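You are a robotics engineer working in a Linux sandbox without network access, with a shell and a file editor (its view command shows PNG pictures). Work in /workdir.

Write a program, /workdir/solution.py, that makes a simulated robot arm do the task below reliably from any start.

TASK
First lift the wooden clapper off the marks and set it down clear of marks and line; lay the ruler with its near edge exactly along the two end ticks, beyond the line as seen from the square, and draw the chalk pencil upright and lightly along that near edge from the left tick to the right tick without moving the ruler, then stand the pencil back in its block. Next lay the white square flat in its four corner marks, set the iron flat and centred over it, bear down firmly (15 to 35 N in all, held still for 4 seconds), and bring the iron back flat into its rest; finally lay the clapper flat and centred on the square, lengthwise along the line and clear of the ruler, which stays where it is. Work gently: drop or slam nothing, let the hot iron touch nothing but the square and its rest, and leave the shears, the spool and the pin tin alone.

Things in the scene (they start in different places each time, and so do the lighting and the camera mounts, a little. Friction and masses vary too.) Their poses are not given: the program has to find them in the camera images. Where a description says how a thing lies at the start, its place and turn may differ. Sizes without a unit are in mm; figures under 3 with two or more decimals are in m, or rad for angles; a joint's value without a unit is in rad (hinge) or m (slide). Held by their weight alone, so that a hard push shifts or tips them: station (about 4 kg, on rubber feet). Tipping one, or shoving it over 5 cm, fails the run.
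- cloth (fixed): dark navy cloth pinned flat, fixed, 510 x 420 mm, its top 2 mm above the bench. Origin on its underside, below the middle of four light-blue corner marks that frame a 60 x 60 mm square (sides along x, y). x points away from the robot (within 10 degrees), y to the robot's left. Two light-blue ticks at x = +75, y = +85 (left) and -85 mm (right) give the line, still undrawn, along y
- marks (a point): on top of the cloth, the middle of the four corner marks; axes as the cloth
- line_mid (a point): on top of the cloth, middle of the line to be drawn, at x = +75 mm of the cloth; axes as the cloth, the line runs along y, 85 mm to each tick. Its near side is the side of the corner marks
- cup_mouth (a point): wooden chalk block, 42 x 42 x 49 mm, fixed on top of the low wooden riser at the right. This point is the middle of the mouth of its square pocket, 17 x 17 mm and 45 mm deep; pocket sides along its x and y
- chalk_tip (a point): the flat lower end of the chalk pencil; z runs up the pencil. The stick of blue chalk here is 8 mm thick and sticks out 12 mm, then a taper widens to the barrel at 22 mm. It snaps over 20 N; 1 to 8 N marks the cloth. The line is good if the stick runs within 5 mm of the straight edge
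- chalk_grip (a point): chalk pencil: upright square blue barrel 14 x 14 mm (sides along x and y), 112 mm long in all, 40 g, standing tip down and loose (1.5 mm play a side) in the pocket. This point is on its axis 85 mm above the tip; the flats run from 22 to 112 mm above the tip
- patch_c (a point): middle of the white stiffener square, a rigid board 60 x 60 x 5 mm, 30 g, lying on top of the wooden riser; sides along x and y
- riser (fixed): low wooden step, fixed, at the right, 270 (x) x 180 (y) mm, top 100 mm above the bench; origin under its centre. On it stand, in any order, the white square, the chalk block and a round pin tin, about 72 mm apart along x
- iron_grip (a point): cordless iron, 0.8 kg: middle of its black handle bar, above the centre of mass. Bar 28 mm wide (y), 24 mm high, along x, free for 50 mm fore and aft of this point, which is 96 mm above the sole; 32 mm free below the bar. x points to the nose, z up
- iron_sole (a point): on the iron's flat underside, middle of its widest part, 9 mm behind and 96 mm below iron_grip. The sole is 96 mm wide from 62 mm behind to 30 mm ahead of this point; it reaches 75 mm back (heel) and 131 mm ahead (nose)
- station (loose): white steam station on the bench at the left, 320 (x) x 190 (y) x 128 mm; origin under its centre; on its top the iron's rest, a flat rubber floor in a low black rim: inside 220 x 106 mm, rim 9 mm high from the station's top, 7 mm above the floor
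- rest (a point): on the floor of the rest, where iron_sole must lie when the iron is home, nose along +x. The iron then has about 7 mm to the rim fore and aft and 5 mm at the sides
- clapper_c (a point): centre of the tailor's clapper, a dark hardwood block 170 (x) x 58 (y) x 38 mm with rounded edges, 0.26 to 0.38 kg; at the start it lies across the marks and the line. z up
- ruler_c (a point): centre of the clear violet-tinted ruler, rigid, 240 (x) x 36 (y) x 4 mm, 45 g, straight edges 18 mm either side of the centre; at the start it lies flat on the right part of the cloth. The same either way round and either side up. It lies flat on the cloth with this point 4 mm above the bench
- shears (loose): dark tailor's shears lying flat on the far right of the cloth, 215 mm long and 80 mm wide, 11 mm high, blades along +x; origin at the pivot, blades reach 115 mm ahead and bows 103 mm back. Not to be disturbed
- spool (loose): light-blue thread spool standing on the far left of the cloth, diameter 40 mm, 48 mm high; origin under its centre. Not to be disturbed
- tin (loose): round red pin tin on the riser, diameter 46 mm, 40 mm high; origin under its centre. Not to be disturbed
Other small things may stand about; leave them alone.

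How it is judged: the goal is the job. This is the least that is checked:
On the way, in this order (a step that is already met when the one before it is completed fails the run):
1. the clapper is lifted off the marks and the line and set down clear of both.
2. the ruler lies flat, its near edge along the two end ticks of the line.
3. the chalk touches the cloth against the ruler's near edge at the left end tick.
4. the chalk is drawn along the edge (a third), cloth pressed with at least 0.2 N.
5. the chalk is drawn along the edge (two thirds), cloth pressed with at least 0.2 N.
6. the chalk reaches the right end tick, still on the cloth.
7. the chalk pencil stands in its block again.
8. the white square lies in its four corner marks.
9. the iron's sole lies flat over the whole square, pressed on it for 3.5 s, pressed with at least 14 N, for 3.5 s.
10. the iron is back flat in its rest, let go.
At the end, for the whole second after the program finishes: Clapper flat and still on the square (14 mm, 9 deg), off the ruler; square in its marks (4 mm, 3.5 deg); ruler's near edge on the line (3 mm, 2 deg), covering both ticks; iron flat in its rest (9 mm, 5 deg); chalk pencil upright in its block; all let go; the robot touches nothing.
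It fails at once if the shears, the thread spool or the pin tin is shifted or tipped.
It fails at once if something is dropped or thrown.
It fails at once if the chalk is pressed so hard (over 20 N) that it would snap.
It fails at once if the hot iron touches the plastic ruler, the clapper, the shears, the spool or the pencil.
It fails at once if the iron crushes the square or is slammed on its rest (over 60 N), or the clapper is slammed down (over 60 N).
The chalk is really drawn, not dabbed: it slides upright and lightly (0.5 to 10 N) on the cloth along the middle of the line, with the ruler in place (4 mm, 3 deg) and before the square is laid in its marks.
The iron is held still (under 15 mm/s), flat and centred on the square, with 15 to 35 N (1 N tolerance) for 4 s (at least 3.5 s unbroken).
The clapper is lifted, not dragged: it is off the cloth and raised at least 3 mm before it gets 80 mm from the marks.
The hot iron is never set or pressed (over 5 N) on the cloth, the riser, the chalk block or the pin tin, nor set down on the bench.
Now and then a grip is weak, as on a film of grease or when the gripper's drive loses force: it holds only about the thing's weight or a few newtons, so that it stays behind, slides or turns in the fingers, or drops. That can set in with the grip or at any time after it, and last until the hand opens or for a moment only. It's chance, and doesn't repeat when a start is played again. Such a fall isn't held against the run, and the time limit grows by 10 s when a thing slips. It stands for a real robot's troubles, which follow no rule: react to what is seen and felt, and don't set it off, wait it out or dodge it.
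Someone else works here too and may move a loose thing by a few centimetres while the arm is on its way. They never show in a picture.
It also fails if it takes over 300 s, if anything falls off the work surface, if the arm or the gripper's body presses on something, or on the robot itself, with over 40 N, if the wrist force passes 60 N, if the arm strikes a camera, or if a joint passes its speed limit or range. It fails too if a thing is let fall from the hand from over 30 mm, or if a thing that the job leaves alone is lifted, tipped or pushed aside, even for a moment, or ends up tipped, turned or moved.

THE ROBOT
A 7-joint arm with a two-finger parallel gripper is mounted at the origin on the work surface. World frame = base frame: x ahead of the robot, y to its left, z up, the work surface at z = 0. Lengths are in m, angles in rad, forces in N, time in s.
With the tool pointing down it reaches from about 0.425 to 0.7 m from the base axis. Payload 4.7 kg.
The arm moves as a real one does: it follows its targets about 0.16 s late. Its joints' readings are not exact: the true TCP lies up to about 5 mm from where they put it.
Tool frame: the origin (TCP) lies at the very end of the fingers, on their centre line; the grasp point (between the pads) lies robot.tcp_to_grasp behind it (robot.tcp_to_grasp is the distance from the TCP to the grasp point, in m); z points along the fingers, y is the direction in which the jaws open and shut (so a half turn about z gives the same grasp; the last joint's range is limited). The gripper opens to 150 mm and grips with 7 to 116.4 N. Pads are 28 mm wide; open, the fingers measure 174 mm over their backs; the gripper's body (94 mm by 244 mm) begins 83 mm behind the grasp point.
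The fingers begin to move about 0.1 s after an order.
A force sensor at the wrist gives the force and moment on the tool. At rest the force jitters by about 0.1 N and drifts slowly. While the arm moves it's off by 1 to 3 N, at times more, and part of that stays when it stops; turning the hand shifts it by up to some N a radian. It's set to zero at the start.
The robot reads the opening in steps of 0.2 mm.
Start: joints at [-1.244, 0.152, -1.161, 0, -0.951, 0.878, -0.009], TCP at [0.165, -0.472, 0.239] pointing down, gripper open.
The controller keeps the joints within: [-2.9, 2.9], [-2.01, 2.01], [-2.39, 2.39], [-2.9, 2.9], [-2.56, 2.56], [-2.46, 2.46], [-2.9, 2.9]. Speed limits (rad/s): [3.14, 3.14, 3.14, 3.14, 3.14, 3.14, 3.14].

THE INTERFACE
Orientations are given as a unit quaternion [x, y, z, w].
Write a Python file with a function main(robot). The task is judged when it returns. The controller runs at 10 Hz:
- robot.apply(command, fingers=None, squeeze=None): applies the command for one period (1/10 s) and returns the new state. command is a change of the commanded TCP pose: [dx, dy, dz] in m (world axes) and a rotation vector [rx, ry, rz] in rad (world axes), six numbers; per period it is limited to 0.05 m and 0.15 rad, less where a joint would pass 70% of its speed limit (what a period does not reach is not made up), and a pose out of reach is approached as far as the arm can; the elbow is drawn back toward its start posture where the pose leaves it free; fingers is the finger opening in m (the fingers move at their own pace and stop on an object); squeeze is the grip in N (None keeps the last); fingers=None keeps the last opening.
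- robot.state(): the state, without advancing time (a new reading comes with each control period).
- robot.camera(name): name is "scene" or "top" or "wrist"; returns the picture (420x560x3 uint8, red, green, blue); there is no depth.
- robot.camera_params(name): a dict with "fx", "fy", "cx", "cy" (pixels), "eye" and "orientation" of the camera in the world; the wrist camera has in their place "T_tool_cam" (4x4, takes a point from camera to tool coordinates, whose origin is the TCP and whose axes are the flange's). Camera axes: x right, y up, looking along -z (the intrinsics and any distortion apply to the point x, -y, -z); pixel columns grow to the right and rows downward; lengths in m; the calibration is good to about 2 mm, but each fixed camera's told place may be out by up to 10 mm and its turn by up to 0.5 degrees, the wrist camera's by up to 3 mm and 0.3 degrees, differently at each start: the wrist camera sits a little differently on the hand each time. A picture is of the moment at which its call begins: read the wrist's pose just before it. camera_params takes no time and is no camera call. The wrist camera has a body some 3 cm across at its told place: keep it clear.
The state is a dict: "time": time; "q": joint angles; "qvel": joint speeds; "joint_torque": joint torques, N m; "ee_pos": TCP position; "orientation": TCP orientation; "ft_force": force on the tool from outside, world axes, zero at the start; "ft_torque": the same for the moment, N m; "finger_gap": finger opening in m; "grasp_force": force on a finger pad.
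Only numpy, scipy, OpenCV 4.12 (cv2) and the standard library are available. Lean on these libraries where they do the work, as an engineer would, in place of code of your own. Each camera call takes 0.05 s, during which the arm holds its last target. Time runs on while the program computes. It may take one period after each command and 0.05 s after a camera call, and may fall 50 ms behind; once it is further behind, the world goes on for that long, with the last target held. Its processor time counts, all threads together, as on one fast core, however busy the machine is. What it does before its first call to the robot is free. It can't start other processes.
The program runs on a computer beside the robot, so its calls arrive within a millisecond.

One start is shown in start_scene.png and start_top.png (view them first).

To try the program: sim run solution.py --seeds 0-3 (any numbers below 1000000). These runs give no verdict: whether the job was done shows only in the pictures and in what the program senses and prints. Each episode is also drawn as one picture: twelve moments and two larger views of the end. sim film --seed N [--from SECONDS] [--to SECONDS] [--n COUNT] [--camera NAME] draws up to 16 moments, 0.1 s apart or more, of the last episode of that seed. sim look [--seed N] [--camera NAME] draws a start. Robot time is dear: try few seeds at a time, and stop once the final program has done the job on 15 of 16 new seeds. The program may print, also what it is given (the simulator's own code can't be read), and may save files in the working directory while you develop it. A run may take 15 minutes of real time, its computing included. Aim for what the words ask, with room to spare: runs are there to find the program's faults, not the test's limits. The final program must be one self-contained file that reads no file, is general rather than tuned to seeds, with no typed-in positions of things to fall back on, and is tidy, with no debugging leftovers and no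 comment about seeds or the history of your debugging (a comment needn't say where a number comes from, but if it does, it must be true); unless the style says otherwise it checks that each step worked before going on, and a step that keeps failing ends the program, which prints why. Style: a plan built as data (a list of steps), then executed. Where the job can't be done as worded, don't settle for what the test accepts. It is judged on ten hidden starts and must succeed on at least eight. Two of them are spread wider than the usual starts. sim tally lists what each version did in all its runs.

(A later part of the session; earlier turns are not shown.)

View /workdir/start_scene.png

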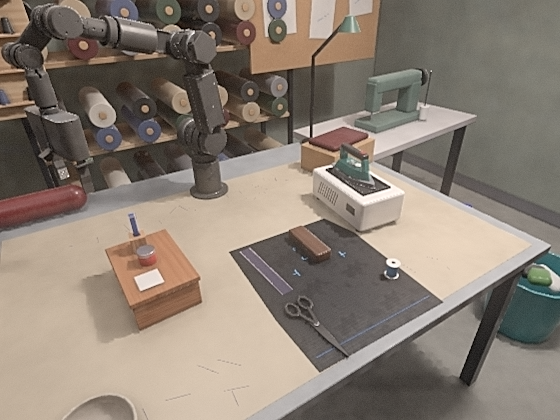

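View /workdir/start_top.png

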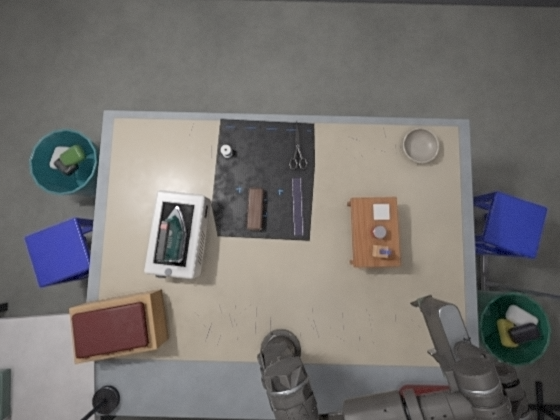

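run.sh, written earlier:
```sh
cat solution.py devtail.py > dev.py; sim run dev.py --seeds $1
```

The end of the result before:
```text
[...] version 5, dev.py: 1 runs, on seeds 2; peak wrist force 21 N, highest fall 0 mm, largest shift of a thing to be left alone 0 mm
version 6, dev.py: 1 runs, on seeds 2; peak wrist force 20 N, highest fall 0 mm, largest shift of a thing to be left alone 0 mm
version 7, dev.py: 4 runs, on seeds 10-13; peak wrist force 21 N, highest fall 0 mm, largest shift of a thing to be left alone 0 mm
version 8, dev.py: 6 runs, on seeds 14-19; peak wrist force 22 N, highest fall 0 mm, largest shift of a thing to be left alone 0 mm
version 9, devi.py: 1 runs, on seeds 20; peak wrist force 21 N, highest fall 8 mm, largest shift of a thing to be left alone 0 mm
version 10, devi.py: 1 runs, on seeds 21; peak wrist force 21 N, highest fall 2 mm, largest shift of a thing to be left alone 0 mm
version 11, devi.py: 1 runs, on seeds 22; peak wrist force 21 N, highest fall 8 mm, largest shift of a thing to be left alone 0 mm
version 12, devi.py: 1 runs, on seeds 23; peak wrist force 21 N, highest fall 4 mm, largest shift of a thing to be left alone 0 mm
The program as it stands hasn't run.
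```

```bash
cd /workdir && sed -n 305,620p solution.py
```

```bash
cd /workdir && sed -n 620,915p solution.py
```

```text


# ---------------------------------------------------------------- arm

# The chain as fitted to the arm's own readings: each joint's axis and the link that follows it.
JOINT_AXES = np.array([(0, 0, 1), (0, 1, 0), (0, -1, 0), (0, 0, 1), (0, -1, 0), (0, 1, 0), (0, 0, 1)], float)
LINKS = np.array([(0, 0, 0.241), (0, 0.0102, 0.3416), (0, 0, 0.1862), (0, -0.0054, 0.1862),
                  (0, 0, 0.1148), (0, 0, 0.181), (0, 0, 0.181)])
START_JOINTS = np.array([-1.244, 0.152, -1.161, 0, -0.951, 0.878, -0.009])
WRIST_TURN = 2.75           # usable range of the last joint
CAMERA_U = 0.083
HAND_LENGTH = 0.362         # from the last pitch joint to the TCP


def forward(joints):
    position, rotation = np.zeros(3), np.eye(3)
    for turn, link in zip(Rotation.from_rotvec(JOINT_AXES * joints[:, None]).as_matrix(), LINKS):
        rotation = rotation @ turn
        position = position + rotation @ link
    return position, rotation


def hand_rotation(yaw, tilt):
    """Fingers down, then leant by the horizontal rotation vector `tilt`."""
    return (Rotation.from_rotvec([*tilt, 0.0]) * Rotation.from_euler("ZY", [yaw, PI])).as_matrix()


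def reach_at(z):
    """How far from the base axis the fingers get when they point down at this height."""
    return np.sqrt(0.822 ** 2 - (z + 0.121) ** 2)


def hand_boxes(gap):
    """Rows of (u from, u to, |v| from, |v| to, height of the underside above the TCP)."""
    return [(-0.016, 0.016, gap / 2, gap / 2 + 0.013, 0.0),      # fingers
            (-0.024, 0.024, 0.0, gap / 2 + 0.050, 0.094),        # their carriages
            (-0.036, 0.036, 0.0, 0.122, 0.105),                  # body
            (0.0, 0.066, 0.0, 0.026, 0.098),                     # bracket
            (0.0, 0.100, 0.0, 0.026, 0.185)]                     # camera


def box_distances(boxes, pose, points):
    """Distances in plan, one row for each box of the hand at `pose`."""
    u, v = to_local(pose, points[:, :2]).T
    u0, u1, v0, v1, _ = np.array(boxes).T[:, :, None]
    return np.hypot(np.maximum(np.maximum(u0 - u, u - u1), 0), np.maximum(np.maximum(v0 - abs(v), abs(v) - v1), 0))


def side_clearance(boxes, pose, z, points):
    """Least distance from the hand at height z to the obstacles that reach up to its parts."""
    high = points[:, 2] > z + np.array(boxes)[:, 4:] - 0.0003
    return np.min(box_distances(boxes, pose, points), where=high, initial=1.0)


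def free_height(boxes, pose, points, margin):
    """Lowest TCP height that keeps the hand `margin` away from all obstacles."""
    near = box_distances(boxes, pose, points) < margin
    return np.max(points[:, 2] - np.array(boxes)[:, 4:] + margin, where=near, initial=0.0)


class Arm:
    """Moves the hand in true coordinates, that is with the joints' estimated offsets taken out.

    A joint that turns back sticks for a while, which throws the hand some millimetres off its path.
    So the fine moves keep every joint going one way, and a lift starts slowly.
    """

    def __init__(self, robot):
        self.robot = robot
        self.state = robot.state()
        self.joint_offsets = np.zeros(7)
        self.camera_offset = np.zeros(6)
        self.sent_position, self.sent_rotation = forward(START_JOINTS)
        self.position = self.sent_position.copy()
        self.yaw, self.tilt = START_JOINTS[0] - START_JOINTS[6], np.zeros(2)
        self.tcp = self.state["ee_pos"]
        self.gap, self.squeeze = 0.15, 30.0
        self.held = None
        self.weakened = False   # whether the present grip has lost force at any time
        self.zero = 0.0

    @property
    def pose(self):
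        return np.r_[self.position[:2], self.yaw]

    @property
    def time(self):
        return self.state["time"]

    @property
    def load(self):
        """Upward force on the hand since the last tare."""
        return self.state["ft_force"][2] - self.zero

    @property
    def grip_is_weak(self):
        return self.state["grasp_force"] < 0.5 * self.squeeze

    def step(self):
        """Send the present target for one period."""
        read_position, read_rotation = forward(self.state["q"])
        true_position, true_rotation = forward(self.state["q"] + self.joint_offsets)
        error = true_position - read_position
        position = self.position - error
        rotation = read_rotation @ true_rotation.T @ hand_rotation(self.yaw, self.tilt)
        turn = Rotation.from_matrix(rotation @ self.sent_rotation.T).as_rotvec()
        self.state = self.robot.apply(np.r_[position - self.sent_position, turn], self.gap, self.squeeze)
        self.sent_position, self.sent_rotation = position, rotation
        self.tcp = self.state["ee_pos"] + error
        if self.held and self.state["finger_gap"] < self.held.width - 0.006:
            thing, self.held = self.held, None
            raise Dropped(thing)
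        self.weakened = self.weakened or (self.held is not None and self.grip_is_weak)

    def wait(self, seconds):
        for _ in range(round(seconds / DT)):
            self.step()

    def settle(self, tolerance=0.001, patience=1.5):
        """Wait in free space until the hand is at its target."""
        for count in range(round(patience / DT)):
            self.step()
            if count >= 1 and np.linalg.norm(self.tcp - self.position) < tolerance:
                return
        if np.linalg.norm(self.tcp - self.position) > 0.004 and abs(self.state["qvel"]).max() < 0.01:
            # The controller has dropped part of a command: count from where the hand is.
            self.sent_position = self.state["ee_pos"]
            self.sent_rotation = Rotation.from_quat(self.state["orientation"]).as_matrix()
            self.wait(0.6)

    def move(self, pose=None, z=None, tilt=None, speed=0.26):
        """A smooth straight move; what is not given stays."""
        start = np.r_[self.position, self.yaw, self.tilt]
        goal = start.copy()
        for value, place in ((pose, [0, 1, 3]), (z, 2), (tilt, [4, 5])):
            if value is not None:
                goal[place] = value
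        distance, angle = np.linalg.norm((goal - start)[:3]), np.linalg.norm((goal - start)[3:])
        duration = max(distance / speed, 2.2 * np.sqrt(distance), angle / 0.9, 0.9 * np.sqrt(angle))
        count = int(np.ceil(duration / DT))
        for s in np.arange(1, count + 1) / max(count, 1):
            target = start + s * s * (3 - 2 * s) * (goal - start)
            self.position, self.yaw, self.tilt = target[:3], target[3], target[4:]
            self.step()

    def steady(self):
        """Settle on the spot and take the force there as zero."""
        self.settle(0.0007, 2.0)
        readings = []
        for _ in range(3):
            self.step()
            readings.append(self.state["ft_force"][2])
        self.zero = np.mean(readings)

    def descend(self, stages, limit):
        """Go down without a halt through (height, speed) stages.

        True if a force of `limit` (more while going fast) stopped the hand first.
        """
        speed = 0.0
        for z, wanted in stages:
            while self.position[2] > z:
                braking = np.sqrt(0.12 * (self.position[2] - z)) + 0.006
                speed = min(wanted, speed + 0.012, braking if wanted > 0.02 else wanted)
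                self.position[2] = max(z, self.position[2] - speed * DT)
                self.step()
                if self.load > limit + (3.0 if wanted > 0.02 else 0.0):
                    self.position[2] = self.tcp[2]
                    self.step()
                    return True
        return False

    def lift(self, z):
        """Straight up to z, slowly until the joints have come unstuck."""
        start = self.tcp[2]
        while self.tcp[2] < start + 0.002 and self.position[2] < start + 0.02:
            self.position[2] += 0.014 * DT
            self.step()
        self.move(z=max(z, self.position[2]), speed=0.08)

    def bear(self, force):
        """One period of pressing down with the given force; returns the change of height."""
        change = np.clip(0.00004 * (self.load - force), -0.0005, 0.0005)
        self.position[2] += change
        self.step()
        return change

    def fingers(self, gap):
        self.gap = gap
        for _ in range(12):
            self.step()
            if abs(self.state["finger_gap"] - gap) < 0.001:
                break

    def grip(self, thing):
        """Close gently on the thing; False if something of its width is not between the pads."""
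        self.squeeze = thing.squeeze
        while self.gap > thing.width - 0.006:
            self.gap -= 0.004
            self.step()
        self.gap = 0.0
        self.wait(0.4)
        if abs(self.state["finger_gap"] - thing.width) > 0.003:
            self.fingers(min(max(self.state["finger_gap"], thing.width) + 0.01, 0.15))
            return False
        self.held, self.weakened = thing, False
        return True

    def release(self, spare=0.026):
        thing, self.held = self.held, None
        self.fingers(thing.width + spare)

    def wrist_camera(self, joints, camera_offset):
        position, rotation = forward(joints)
        mount = self.robot.camera_params("wrist")["T_tool_cam"]
        tweak = Rotation.from_rotvec(camera_offset[3:]).as_matrix()
        return rotation @ tweak @ mount[:3, :3], position + rotation @ (mount[:3, 3] + camera_offset[:3])

    def wrist_view(self):
        self.step()
        image = self.robot.camera("wrist")
        usable = np.ones(image.shape[:2], np.uint8)
        usable[228:] = 0                # fingers and body
        usable[188:, 175:335] = 0       # bracket
        return View(image, self.robot.camera_params("wrist"),
                    *self.wrist_camera(self.state["q"] + self.joint_offsets, self.camera_offset), usable)

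    def fixed_view(self, name):
        params = self.robot.camera_params(name)
        rotation = Rotation.from_quat(params["orientation"]).as_matrix()
        return View(self.robot.camera(name), params, rotation, params["eye"])


# ---------------------------------------------------------------- the things that are handled

@dataclass(frozen=True, eq=False)
class Thing:
    name: str
    shape: Shape
    size: tuple             # length and width in plan
    height: float           # of the face that the camera sees
    width: float            # between the pads
    opening: float          # of the fingers before the grip
    hang: float             # of its underside below the TCP, when held
    squeeze: float
    weight: float
    look: tuple = None      # TCP for the last look: how far behind its middle, how high above its underside
    shifts: tuple = (0.0,)  # where along it the grip may be
    slide: float = 0.012    # extra room under it when carried, in case it has slid down

    @property
    def thin(self):
        return self.height < 0.01


CLAPPER = Thing("clapper", CLAPPER_SHAPE, (0.170, 0.058), 0.037, 0.058, 0.084, 0.010, 60, 3.2, (0.0, 0.075))
RULER = Thing("ruler", RULER_SHAPE, (0.240, 0.036), 0.004, 0.036, 0.046, 0.0011, 30, 0.45, (0.0, 0.075))
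SQUARE = Thing("square", SQUARE_SHAPE, (0.060, 0.060), 0.005, 0.060, 0.070, 0.0014, 25, 0.3, (0.080, 0.070),
               (0.0, -0.005, 0.005, -0.010, 0.010))
IRON = Thing("iron", IRON_SHAPE, (0.250, 0.096), 0.109, 0.028, 0.056, 0.0845, 100, 7.9, (0.032, 0.135))
PENCIL = Thing("pencil", BLOCK_SHAPE, (0.014, 0.014), PENCIL_LENGTH, 0.014, 0.034, 0.0635, 40, 0.4, slide=0.030)
FALLEN_PENCIL = Thing("fallen pencil", FALLEN_SHAPE, (0.150, 0.014), 0.014, 0.014, 0.030, 0.002, 40, 0.4, (0.100, 0.150))


class Dropped(Failure):
    def __init__(self, thing):
        super().__init__(f"the {thing.name} slipped out of the fingers")
        self.thing = thing


class Job:
    """What is known of the scene, and the skills that the plan is made of."""

    def __init__(self, robot):
        self.arm = Arm(robot)
        self.poses = {}         # planar poses by name
        self.floors = {}        # what height each loose thing lies at
        self.lost = set()       # names of things that fell and have not been found again
        self.shift = 0.0        # of the present grip along the thing
        self.hang = 0.0         # of the held thing's underside below the TCP
        self.upright = None     # where the scene camera saw the freshly gripped pencil

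    # ------------------------------------------------------------ getting about

    def obstacles(self, without=None):
        known = self.poses
        points = [box_points(known["riser"], (0.270, 0.180), RISER_TOP),
                  box_points(known["rim"], (0.320, 0.190), RIM_TOP)]
        skipped = (without, self.arm.held)
        if "block" in known:
            points += [box_points(known["block"], (0.042, 0.042), BLOCK_TOP),
                       disc_points(known["tin"], 0.023, RISER_TOP + 0.040)]
            if PENCIL not in skipped:
                points.append(box_points(known["block"], (0.020, 0.020), PENCIL_TOP))
        else:
            points.append(box_points(known["riser"], (0.220, 0.080), PENCIL_TOP))
        if IRON not in skipped:
            floor = self.floors["iron"]
            points += [box_points(compose(known["iron"], 0.019), (0.210, 0.100), floor + 0.055),
                       box_points(known["iron"], (0.130, 0.030), floor + IRON.height)]
        for thing in (CLAPPER, RULER, SQUARE):
            if thing not in skipped and thing.name in known:
                points.append(box_points(known[thing.name], thing.size, self.floors[thing.name] + thing.height))
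        return np.vstack(points)

    def travel(self, pose, z):
        """Up, across and down to the pose, or as near to it as reach and obstacles allow."""
        arm, points = self.arm, self.obstacles()
        boxes = hand_boxes(max(arm.gap, arm.state["finger_gap"]))
        floor = CRUISE_FLOOR
        if arm.held:
            length, width = arm.held.size
            boxes.append((-length / 2, length / 2, 0.0, width / 2, -self.hang - arm.held.slide))
            floor = 0.030 if arm.held is RULER else floor + self.hang
        pose = np.array(pose, float)
        z = max(z, free_height(boxes, pose, points, 0.008))
```

```text
        z = max(z, free_height(boxes, pose, points, 0.008))
        pose[:2] *= min(1.0, reach_at(z) / np.hypot(*pose[:2]))
        path = np.linspace(arm.pose, pose, 25)
        cruise = max(floor, *(free_height(boxes, p, points, 0.018) for p in path))
        if arm.position[2] < cruise - 0.002:
            arm.move(z=cruise, speed=0.15)
        arm.move(pose, max(z, cruise))
        arm.move(z=z, speed=0.15)

    def floor_at(self, point):
        if inside(self.poses["riser"], (0.270, 0.180), point):
            return RISER_TOP
        if inside(self.poses["rim"], (0.320, 0.190), point):
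            return REST_FLOOR
        return CLOTH_TOP if inside(compose(self.poses["marks"], *CLOTH_MIDDLE), (0.510, 0.420), point) else 0.0

    def look(self, pose, z):
        self.travel(pose, z)
        self.arm.settle(0.003)
        return self.arm.wrist_view()

    def look_from_above(self, point, z, yaw, aside=0.0):
        """A picture from about straight over the point."""
        return self.look(compose(np.r_[point[:2], yaw], -CAMERA_U, aside), z)

    # ------------------------------------------------------------ finding things

    def survey(self):
        """Rough places of the large things from the top camera."""
        view = self.arm.fixed_view("top")

        def find(name, shape, guess, z, radius, turn):
            pose = view.find(shape, np.array(guess), z, radius, turn)
            if pose is None:
                raise Failure(f"the top camera does not show the {name}")
            return pose

        ahead = np.array([0.6, 0.0, 0.0])
        cloth = find("cloth", CLOTH_SHAPE, ahead, CLOTH_TOP, 0.3, 0.4)
        marks = self.poses["marks"] = compose(cloth, -CLOTH_MIDDLE[0], -CLOTH_MIDDLE[1])
        self.poses["riser"] = find("riser", RISER_SHAPE, compose(marks, y=-0.45), RISER_TOP, 0.25, 0.6)
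        rim = self.poses["rim"] = find("station", RIM_SHAPE, compose(marks, y=0.45), RIM_TOP, 0.25, 0.7)
        self.poses["iron"] = compose(rim, IRON_HOME_X)
        self.floors.update(iron=REST_FLOOR, clapper=CLOTH_TOP, ruler=CLOTH_TOP, square=RISER_TOP)

    def survey_riser(self):
        riser = turned_near(self.poses["riser"], 0.0, PI)
        for yaw, aside in ((-PI / 2, 0.0), (-PI / 2, 0.06), (0.0, 0.0), (-PI / 2, -0.06)):
            view = self.look_from_above(riser, 0.35, riser[2] + yaw, aside)
            pencil = view.blob(BLUE, 0.3, riser, PENCIL_TOP, 0.13)
            found = {"riser": view.find(RISER_SHAPE, riser, RISER_TOP, 0.04, 0.1),
                     "square": view.find(SQUARE_SHAPE, riser, RISER_TOP + SQUARE.height, 0.11, PI),
                     "block": None if pencil is None else view.find(BLOCK_SHAPE, pencil, BLOCK_TOP, 0.02, PI),
                     "tin": view.find(TIN_SHAPE, riser, RISER_TOP + 0.040, 0.11, 0.0)}
            missing = [name for name, pose in found.items() if pose is None]
            if not missing:
                self.poses.update(found)
                return
        raise Failure(f"cannot see the {missing[0]}")

    def survey_cloth(self):
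        marks = self.poses["marks"]
        for x, y in ((0.02, -0.06), (0.05, -0.12), (-0.02, 0.0)):
            view = self.look_from_above(compose(marks, x, y), 0.33, marks[2])
            for thing in (CLAPPER, RULER):
                pose = view.find(thing.shape, compose(marks, x, y), CLOTH_TOP + thing.height, 0.16, 0.9)
                if pose is not None:
                    self.poses[thing.name] = pose
            if "clapper" in self.poses and "ruler" in self.poses:
                return
        raise Failure("cannot see both the clapper and the ruler")

    def measure_marks(self):
        """Fit the marks' pose, the joints' offsets and the camera's mount to pictures and a touch."""
        arm, shots = self.arm, []
        for yaw, z, x, y in ((-PI / 2, 0.22, 0.04, 0.0), (-PI / 2, 0.08, 0.04, 0.04), (0.0, 0.22, 0.04, 0.0),
                             (PI / 2, 0.08, 0.04, -0.04), (PI / 2, 0.22, 0.04, 0.0), (0.0, 0.07, 0.03, 0.0)):
            marks = self.poses["marks"]
            self.travel(compose(compose(marks, x, y, yaw), -CAMERA_U), z)
            arm.settle()
            view = arm.wrist_view()
            marks = view.find(MARKS_SHAPE, marks, CLOTH_TOP, 0.012 if shots else 0.05, 0.02 if shots else 0.08)
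            if marks is None:
                continue
            self.poses["marks"] = marks
            traces = [view.trace(line, marks, CLOTH_TOP, 0.002) for line in MARKS_SHAPE.fine]
            traces = [t for t in traces if len(t.along) >= 4]
            local = np.array([np.roll((t.line.at + np.median(t.offset), t.along.mean()), t.line.axis) for t in traces])
            rays = (np.c_[to_world(marks, local), np.full(len(local), CLOTH_TOP)] - view.eye) @ view.rotation
            shots.append((arm.state["q"], rays, [t.line.axis for t in traces], [t.line.at for t in traces]))
        if len(shots) < 4:
            raise Failure("the marks and ticks are not clearly seen")
        arm.gap = 0.04
        self.travel(self.poses["marks"], 0.025)
        arm.steady()
        if not arm.descend([(0.011, 0.03), (-0.008, 0.008)], 1.5):
            raise Failure("the fingertips did not find the cloth")
        touch = arm.state["q"]
        arm.lift(0.02)

        def misses(x):
            result = []
            for joints, rays, axes, places in shots:
                rotation, eye = arm.wrist_camera(joints + x[:7], x[7:13])
                rays = rays @ rotation.T
                hits = to_local(x[13:], eye[:2] + rays[:, :2] * (CLOTH_TOP - eye[2]) / rays[:, 2:])
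                result.append(hits[np.arange(len(axes)), axes] - places)
            return np.r_[np.concatenate(result), 2 * (forward(touch + x[:7])[0][2] - CLOTH_TOP)]

        spread = np.r_[np.full(7, 0.003), np.full(3, 0.002), np.full(3, 0.003)]
        x = least_squares(lambda x: np.r_[misses(x) / 0.0002, x[:13] / spread],
                          np.r_[np.zeros(13), self.poses["marks"]], x_scale=0.001, max_nfev=8).x
        if np.std(misses(x)) > 0.0006:
            raise Failure("the pictures of the marks do not agree")
        arm.joint_offsets, arm.camera_offset, self.poses["marks"] = x[:7], x[7:13], x[13:]

    def hunt(self, thing):
        """Look from higher up, ever wider, for a thing that is not where it was expected."""
        last = self.poses[thing.name]
        for x, y, yaw in ((0, 0, 0), (0, 0, -PI / 2), (0.13, 0, 0), (-0.13, 0, 0), (0, 0.15, -PI / 2), (0, -0.15, -PI / 2)):
            spot = last + (x, y, 0)
            view = self.look_from_above(spot, 0.33, yaw)
            for floor in sorted({self.floors[thing.name], CLOTH_TOP, RISER_TOP},
                                key=lambda f: abs(f - self.floors[thing.name])):
                pose = view.find(thing.shape, spot, floor + thing.height, 0.15, PI)
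                if pose is not None and abs(self.floor_at(pose[:2]) - floor) < 0.01:
                    self.poses[thing.name], self.floors[thing.name] = pose, self.floor_at(pose[:2])
                    self.lost.discard(thing.name)
                    return
        raise Failure(f"cannot find the {thing.name}")

    def choose_grip(self, thing):
        """The hand's pose on the thing, the grip's shift along it and the room that it leaves."""
        pose, points = self.poses[thing.name], self.obstacles(without=thing)
        z, period = self.floors[thing.name] + thing.hang, thing.shape.period
        options = []
        for turn in np.arange(-2 * PI, 2 * PI + 0.1, period):
            for shift in thing.shifts:
                grip = compose(compose(pose, yaw=turn), shift)
                if abs(grip[2] - np.arctan2(grip[1], grip[0])) < WRIST_TURN:
                    room = side_clearance(hand_boxes(thing.opening), grip, z, points)
                    cost = -min(room, 0.010) + 0.2 * abs(shift) + 0.0005 * abs(grip[2] - self.arm.yaw)
                    options.append((cost, grip, shift, room))
        if not options:
            raise Failure(f"the wrist cannot turn to the {thing.name}")
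        return min(options, key=lambda option: option[0])[1:]

    def locate(self, thing, yaw=None):
        """Measure a thing from close by, with the hand turned for the grip or as near as can be to `yaw`."""
        behind, above = thing.look
        if self.arm.held:
            above += self.hang
        if thing.name in self.lost:
            self.hunt(thing)
        viewpoints = [(0.0, 0.0), (0.02, 0.04), (-0.02, 0.08)]     # aside and higher, in case of glare
        for _ in range(5):
            aside, higher = viewpoints[0]
            last, floor = self.poses[thing.name], self.floors[thing.name]
            last = turned_near(last, self.choose_grip(thing)[0][2] if yaw is None else yaw, thing.shape.period)
            view = self.look(compose(last, -behind, aside), floor + above + higher)
            pose = view.find(thing.shape, last, floor + thing.height, 0.05, 0.6)
            if pose is None:
                self.hunt(thing)
                if np.linalg.norm(self.poses[thing.name][:2] - last[:2]) < 0.008:
                    viewpoints.append(viewpoints.pop(0))
                continue
            self.poses[thing.name] = pose
            if np.linalg.norm(pose[:2] - last[:2]) < 0.008 and abs(pose[2] - last[2]) < 0.1:
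                return pose
        raise Failure(f"cannot get a steady look at the {thing.name}")

    # ------------------------------------------------------------ picking up and setting down

    def pull_ruler_clear(self):
        """Slide the ruler toward the marks under the fingertips, to make room for the hand."""
        arm, ruler = self.arm, turned_near(self.poses["ruler"], self.poses["marks"][2], PI)
        floor = self.floors["ruler"]
        arm.gap = 0.08
        self.travel(compose(ruler, yaw=PI / 2), floor + 0.018)
        arm.steady()
        if not arm.descend([(floor + 0.001, 0.008)], 2.0):
            raise Failure("the fingertips missed the ruler")
        for y in np.linspace(0.0, 0.045, 20):
            arm.position[:2] = to_world(ruler, (0.0, y))
            arm.bear(4.0)
        arm.lift(floor + 0.02)
        self.poses["ruler"] = compose(ruler, y=0.042)

    def pick(self, thing):
        arm = self.arm
        arm.gap = thing.opening
        self.locate(thing)
        grip, shift, room = self.choose_grip(thing)
        if thing is RULER and room < 0.004 and to_local(self.poses["marks"], grip[:2])[1] < -TICK_Y:
            self.pull_ruler_clear()
            arm.gap = thing.opening
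            self.locate(thing)
            grip, shift, room = self.choose_grip(thing)
        if room < 0.001:
            raise Failure(f"there is no room for the hand at the {thing.name}")
        self.shift = shift
        self.take(thing, grip, self.floors[thing.name])

    def take(self, thing, grip, floor):
        """Come down round the thing, grip it and raise it a little."""
        arm, top = self.arm, floor + thing.height
        z = floor + thing.hang
        self.travel(grip, top + 0.014)
        arm.steady()
        if thing.thin:
            stopped = arm.descend([(z, 0.012)], 2.0)
        else:
            stopped = arm.descend([(top - 0.005, 0.018), (z + 0.004, 0.06), (z, 0.012)], 5.0)
        if stopped and arm.tcp[2] > z + 0.0015:
            raise Failure(f"the fingers did not get down beside the {thing.name}")
        if not stopped:
            arm.settle(0.0006, 0.8)
        if not arm.grip(thing):
            raise Failure(f"the {thing.name} is not between the fingers")
        self.hang = thing.hang
        arm.lift(z + 0.012)
        arm.wait(0.3)
        if arm.weakened or (thing.weight > 2 and arm.load > -0.5 * thing.weight):
            self.touch_down(floor)
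            arm.release(thing.opening - thing.width)
            raise Failure(f"the grip on the {thing.name} is weak")

    def touch_down(self, floor):
        """Lower the held thing until it rests on the floor; False if it had slid or turned in the fingers."""
        arm, thing = self.arm, self.arm.held
        z = floor + self.hang
        arm.steady()
        if not arm.descend([(z + 0.006, 0.014), (z - 0.010, 0.007)], 2.0):
            return False
        if arm.tcp[2] < z + 0.0015:
            return True
        # It touched early, perhaps with one end: a light grip lets it settle flat as the hand goes on.
        arm.squeeze = 7.0
        arm.wait(0.3)
        arm.descend([(z, 0.007)], thing.weight + 4.0)
        return False

    def lower(self, pose, floor):
        self.travel(compose(pose, self.shift), floor + self.hang + (0.020 if self.arm.held.thin else 0.028))
        return self.touch_down(floor)

    def let_go(self, pose, floor):
        thing = self.arm.held
        self.arm.release()
        self.poses[thing.name], self.floors[thing.name] = pose, floor
        self.arm.lift(floor + thing.height + 0.012)

    def stroke(self, line, length):
        """Land the chalk at the pose `line` and draw it along that pose's x axis.

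        The hand leans over slowly about the tip, a few degrees in all, so that the wrist moves steadily away
        from the base: then no joint turns back, and force and path stay smooth.
        """
        arm, lever = self.arm, HAND_LENGTH + self.hang
        landing, sinking, creep = 0.009, 0.003, 0.0015      # the last of the way down: height, speed, speed along
        run_in, duration = landing / sinking, length / CHALK_SPEED + 2.0
        radii = [np.hypot(*to_world(line, (x, 0.0))) for x in np.linspace(0.0, length, 9)]
        outward = max(0.0022, 0.001 + 0.7 * (radii[-1] - radii[0]) / duration)
        radius = np.mean(radii) - outward * (run_in + duration / 2)

        def aim(along, across, height):
            tip = to_world(line, (along, across))
            away = tip / np.hypot(*tip)
            lean = (radius - np.hypot(*tip)) / lever
            return (np.r_[tip + away * self.hang * np.sin(lean), height + self.hang * np.cos(lean)],
                    lean * np.array([-away[1], away[0]]))

        def tip():
            return arm.tcp + self.hang * forward(arm.state["q"] + arm.joint_offsets)[1][:, 2]

        along, across, height = -creep * run_in, 0.0, CLOTH_TOP + 0.045
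        position, tilt = aim(along, across, height)
        self.travel(np.r_[position[:2], line[2]], position[2] + 0.01)
        arm.move(z=position[2], tilt=tilt)
        arm.steady()
        if arm.grip_is_weak:
            raise Failure("the grip on the pencil is weak")
        touched = arm.descend([(CLOTH_TOP + landing + self.hang, 0.012)], 2.0)
        height = CLOTH_TOP + landing
        while not touched and height > CLOTH_TOP - 0.004:
            along, height, radius = along + creep * DT, height - sinking * DT, radius + outward * DT
            arm.position, arm.tilt = aim(along, across, height)
            arm.step()
            touched = arm.load > 1.0
        level = tip()[2]
        if not touched or level > CLOTH_TOP + 0.003:
            self.hang += level - CLOTH_TOP
            raise Failure("the chalk did not meet the cloth where it should")

        speed, felt = creep, []
        while (place := to_local(line, tip()[:2]))[0] < length:
```

```bash
cd /workdir && python3 - <<'E'
s=open('solution.py').read()
s=s.replace("(0.0, -0.005, 0.005, -0.010, 0.010))","(0.0, -0.005, 0.005, -0.010, 0.010, -0.015, 0.015))")
open('solution.py','w').write(s)
E
awk 'length>120{print FILENAME":"NR": "length}' solution.py; python3 -m pyflakes solution.py 2>&1 | head; sh run.sh 24-26 | grep -v ": done"
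```

```text
solution.py:176: 123
solution.py:566: 121
solution.py:739: 124
solution.py:9:1: 'dataclasses.field' imported but unused
seed 24: ran (189.99 s, 1.59 s of it while the program computed)
  peaks (forces smoothed over 0.04 s; joint_speed as a share of its limit): {'wrist_N': 20.68, 'joint_speed': 0.48}
  printed:
          clapper off mm [0.21 1.18] deg 0.20
          ruler off mm [ 0.82 -0.31] deg 0.07
          early touch pencil 2.1
     67.7 s  draw the line: the grip on the pencil is weak
          pencil tilt [0. 0.] [68.9 37.9]
          ruler off mm [ 0.98 -0.35] deg 0.14
          stroke along 0.1..170.8 across -1.89..1.21 z 2.1..2.3 lean 3.4 F 2.5 3.5 4.2
          pencil tilt [0. 0.] [69.2 38.2]
          square off mm [ 0.42 -0.3 ] deg 0.09
          ruler off mm [ 0.84 -0.34] deg 0.09
          iron off mm [-0.13 -1.03] deg 0.15
          square off mm [ 0.5  -0.32] deg 0.15
          clapper off mm [-0.37  0.18] deg -0.07
          ruler off mm [-0.98 -0.31] deg 0.06
    The job is done.
    tag 52683
seed 25: ran (180.96 s, 1.61 s of it while the program computed)
  peaks (forces smoothed over 0.04 s; joint_speed as a share of its limit): {'wrist_N': 21.52, 'joint_speed': 0.49}
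  printed:
          clapper off mm [1.52 1.4 ] deg -0.05
          ruler off mm [ 0.14 -0.3 ] deg 0.10
          pencil tilt [0. 0.] [70.9 36.6]
          ruler off mm [ 0.26 -0.28] deg 0.07
          stroke along 0.5..171.2 across -0.41..0.68 z 1.8..1.9 lean 0.7 F 2.9 3.5 4.1
          pencil tilt [0. 0.] [71.8 36.2]
          square off mm [-0.02  0.19] deg 0.14
          ruler off mm [ 0.1  -0.39] deg 0.16
          iron off mm [ 0.55 -0.37] deg -1.98
          square off mm [-0.19  0.06] deg 0.11
          clapper off mm [-0.4  -1.53] deg 1.25
          ruler off mm [-1.15 -0.19] deg 0.10
    The job is done.
    tag 38925
seed 26: ran (182.71 s, 1.41 s of it while the program computed)
  peaks (forces smoothed over 0.04 s; joint_speed as a share of its limit): {'wrist_N': 22.56, 'joint_speed': 0.48}
  printed:
          miss BLOCK_SHAPE t=2.3
          early touch clapper 1.4
          clapper off mm [0.17 0.59] deg -0.28
          ruler off mm [-0.03 -0.17] deg 0.01
          pencil tilt [0. 0.] [65.9 38.9]
          ruler off mm [-0.09 -0.21] deg 0.08
          stroke along 0.3..170.8 across -1.83..0.74 z 1.8..1.9 lean 3.0 F 2.4 3.4 4.2
          pencil tilt [0. 0.] [66.3 38.9]
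          square off mm [-0.68 -0.39] deg -0.11
          ruler off mm [-0.36 -0.12] deg 0.02
          iron off mm [0.34 0.2 ] deg -1.04
          square off mm [-0.71 -0.45] deg -0.17
          clapper off mm [-0.67  0.14] deg 0.15
          ruler off mm [-1.62 -0.52] deg 0.04
    The job is done.
    tag 65410
seed 24 drawn, picture: /workdir/pics/film_23_24.png
seed 25 drawn, picture: /workdir/pics/film_23_25.png
seed 26 drawn, picture: /workdir/pics/film_23_26.png
3 run
```

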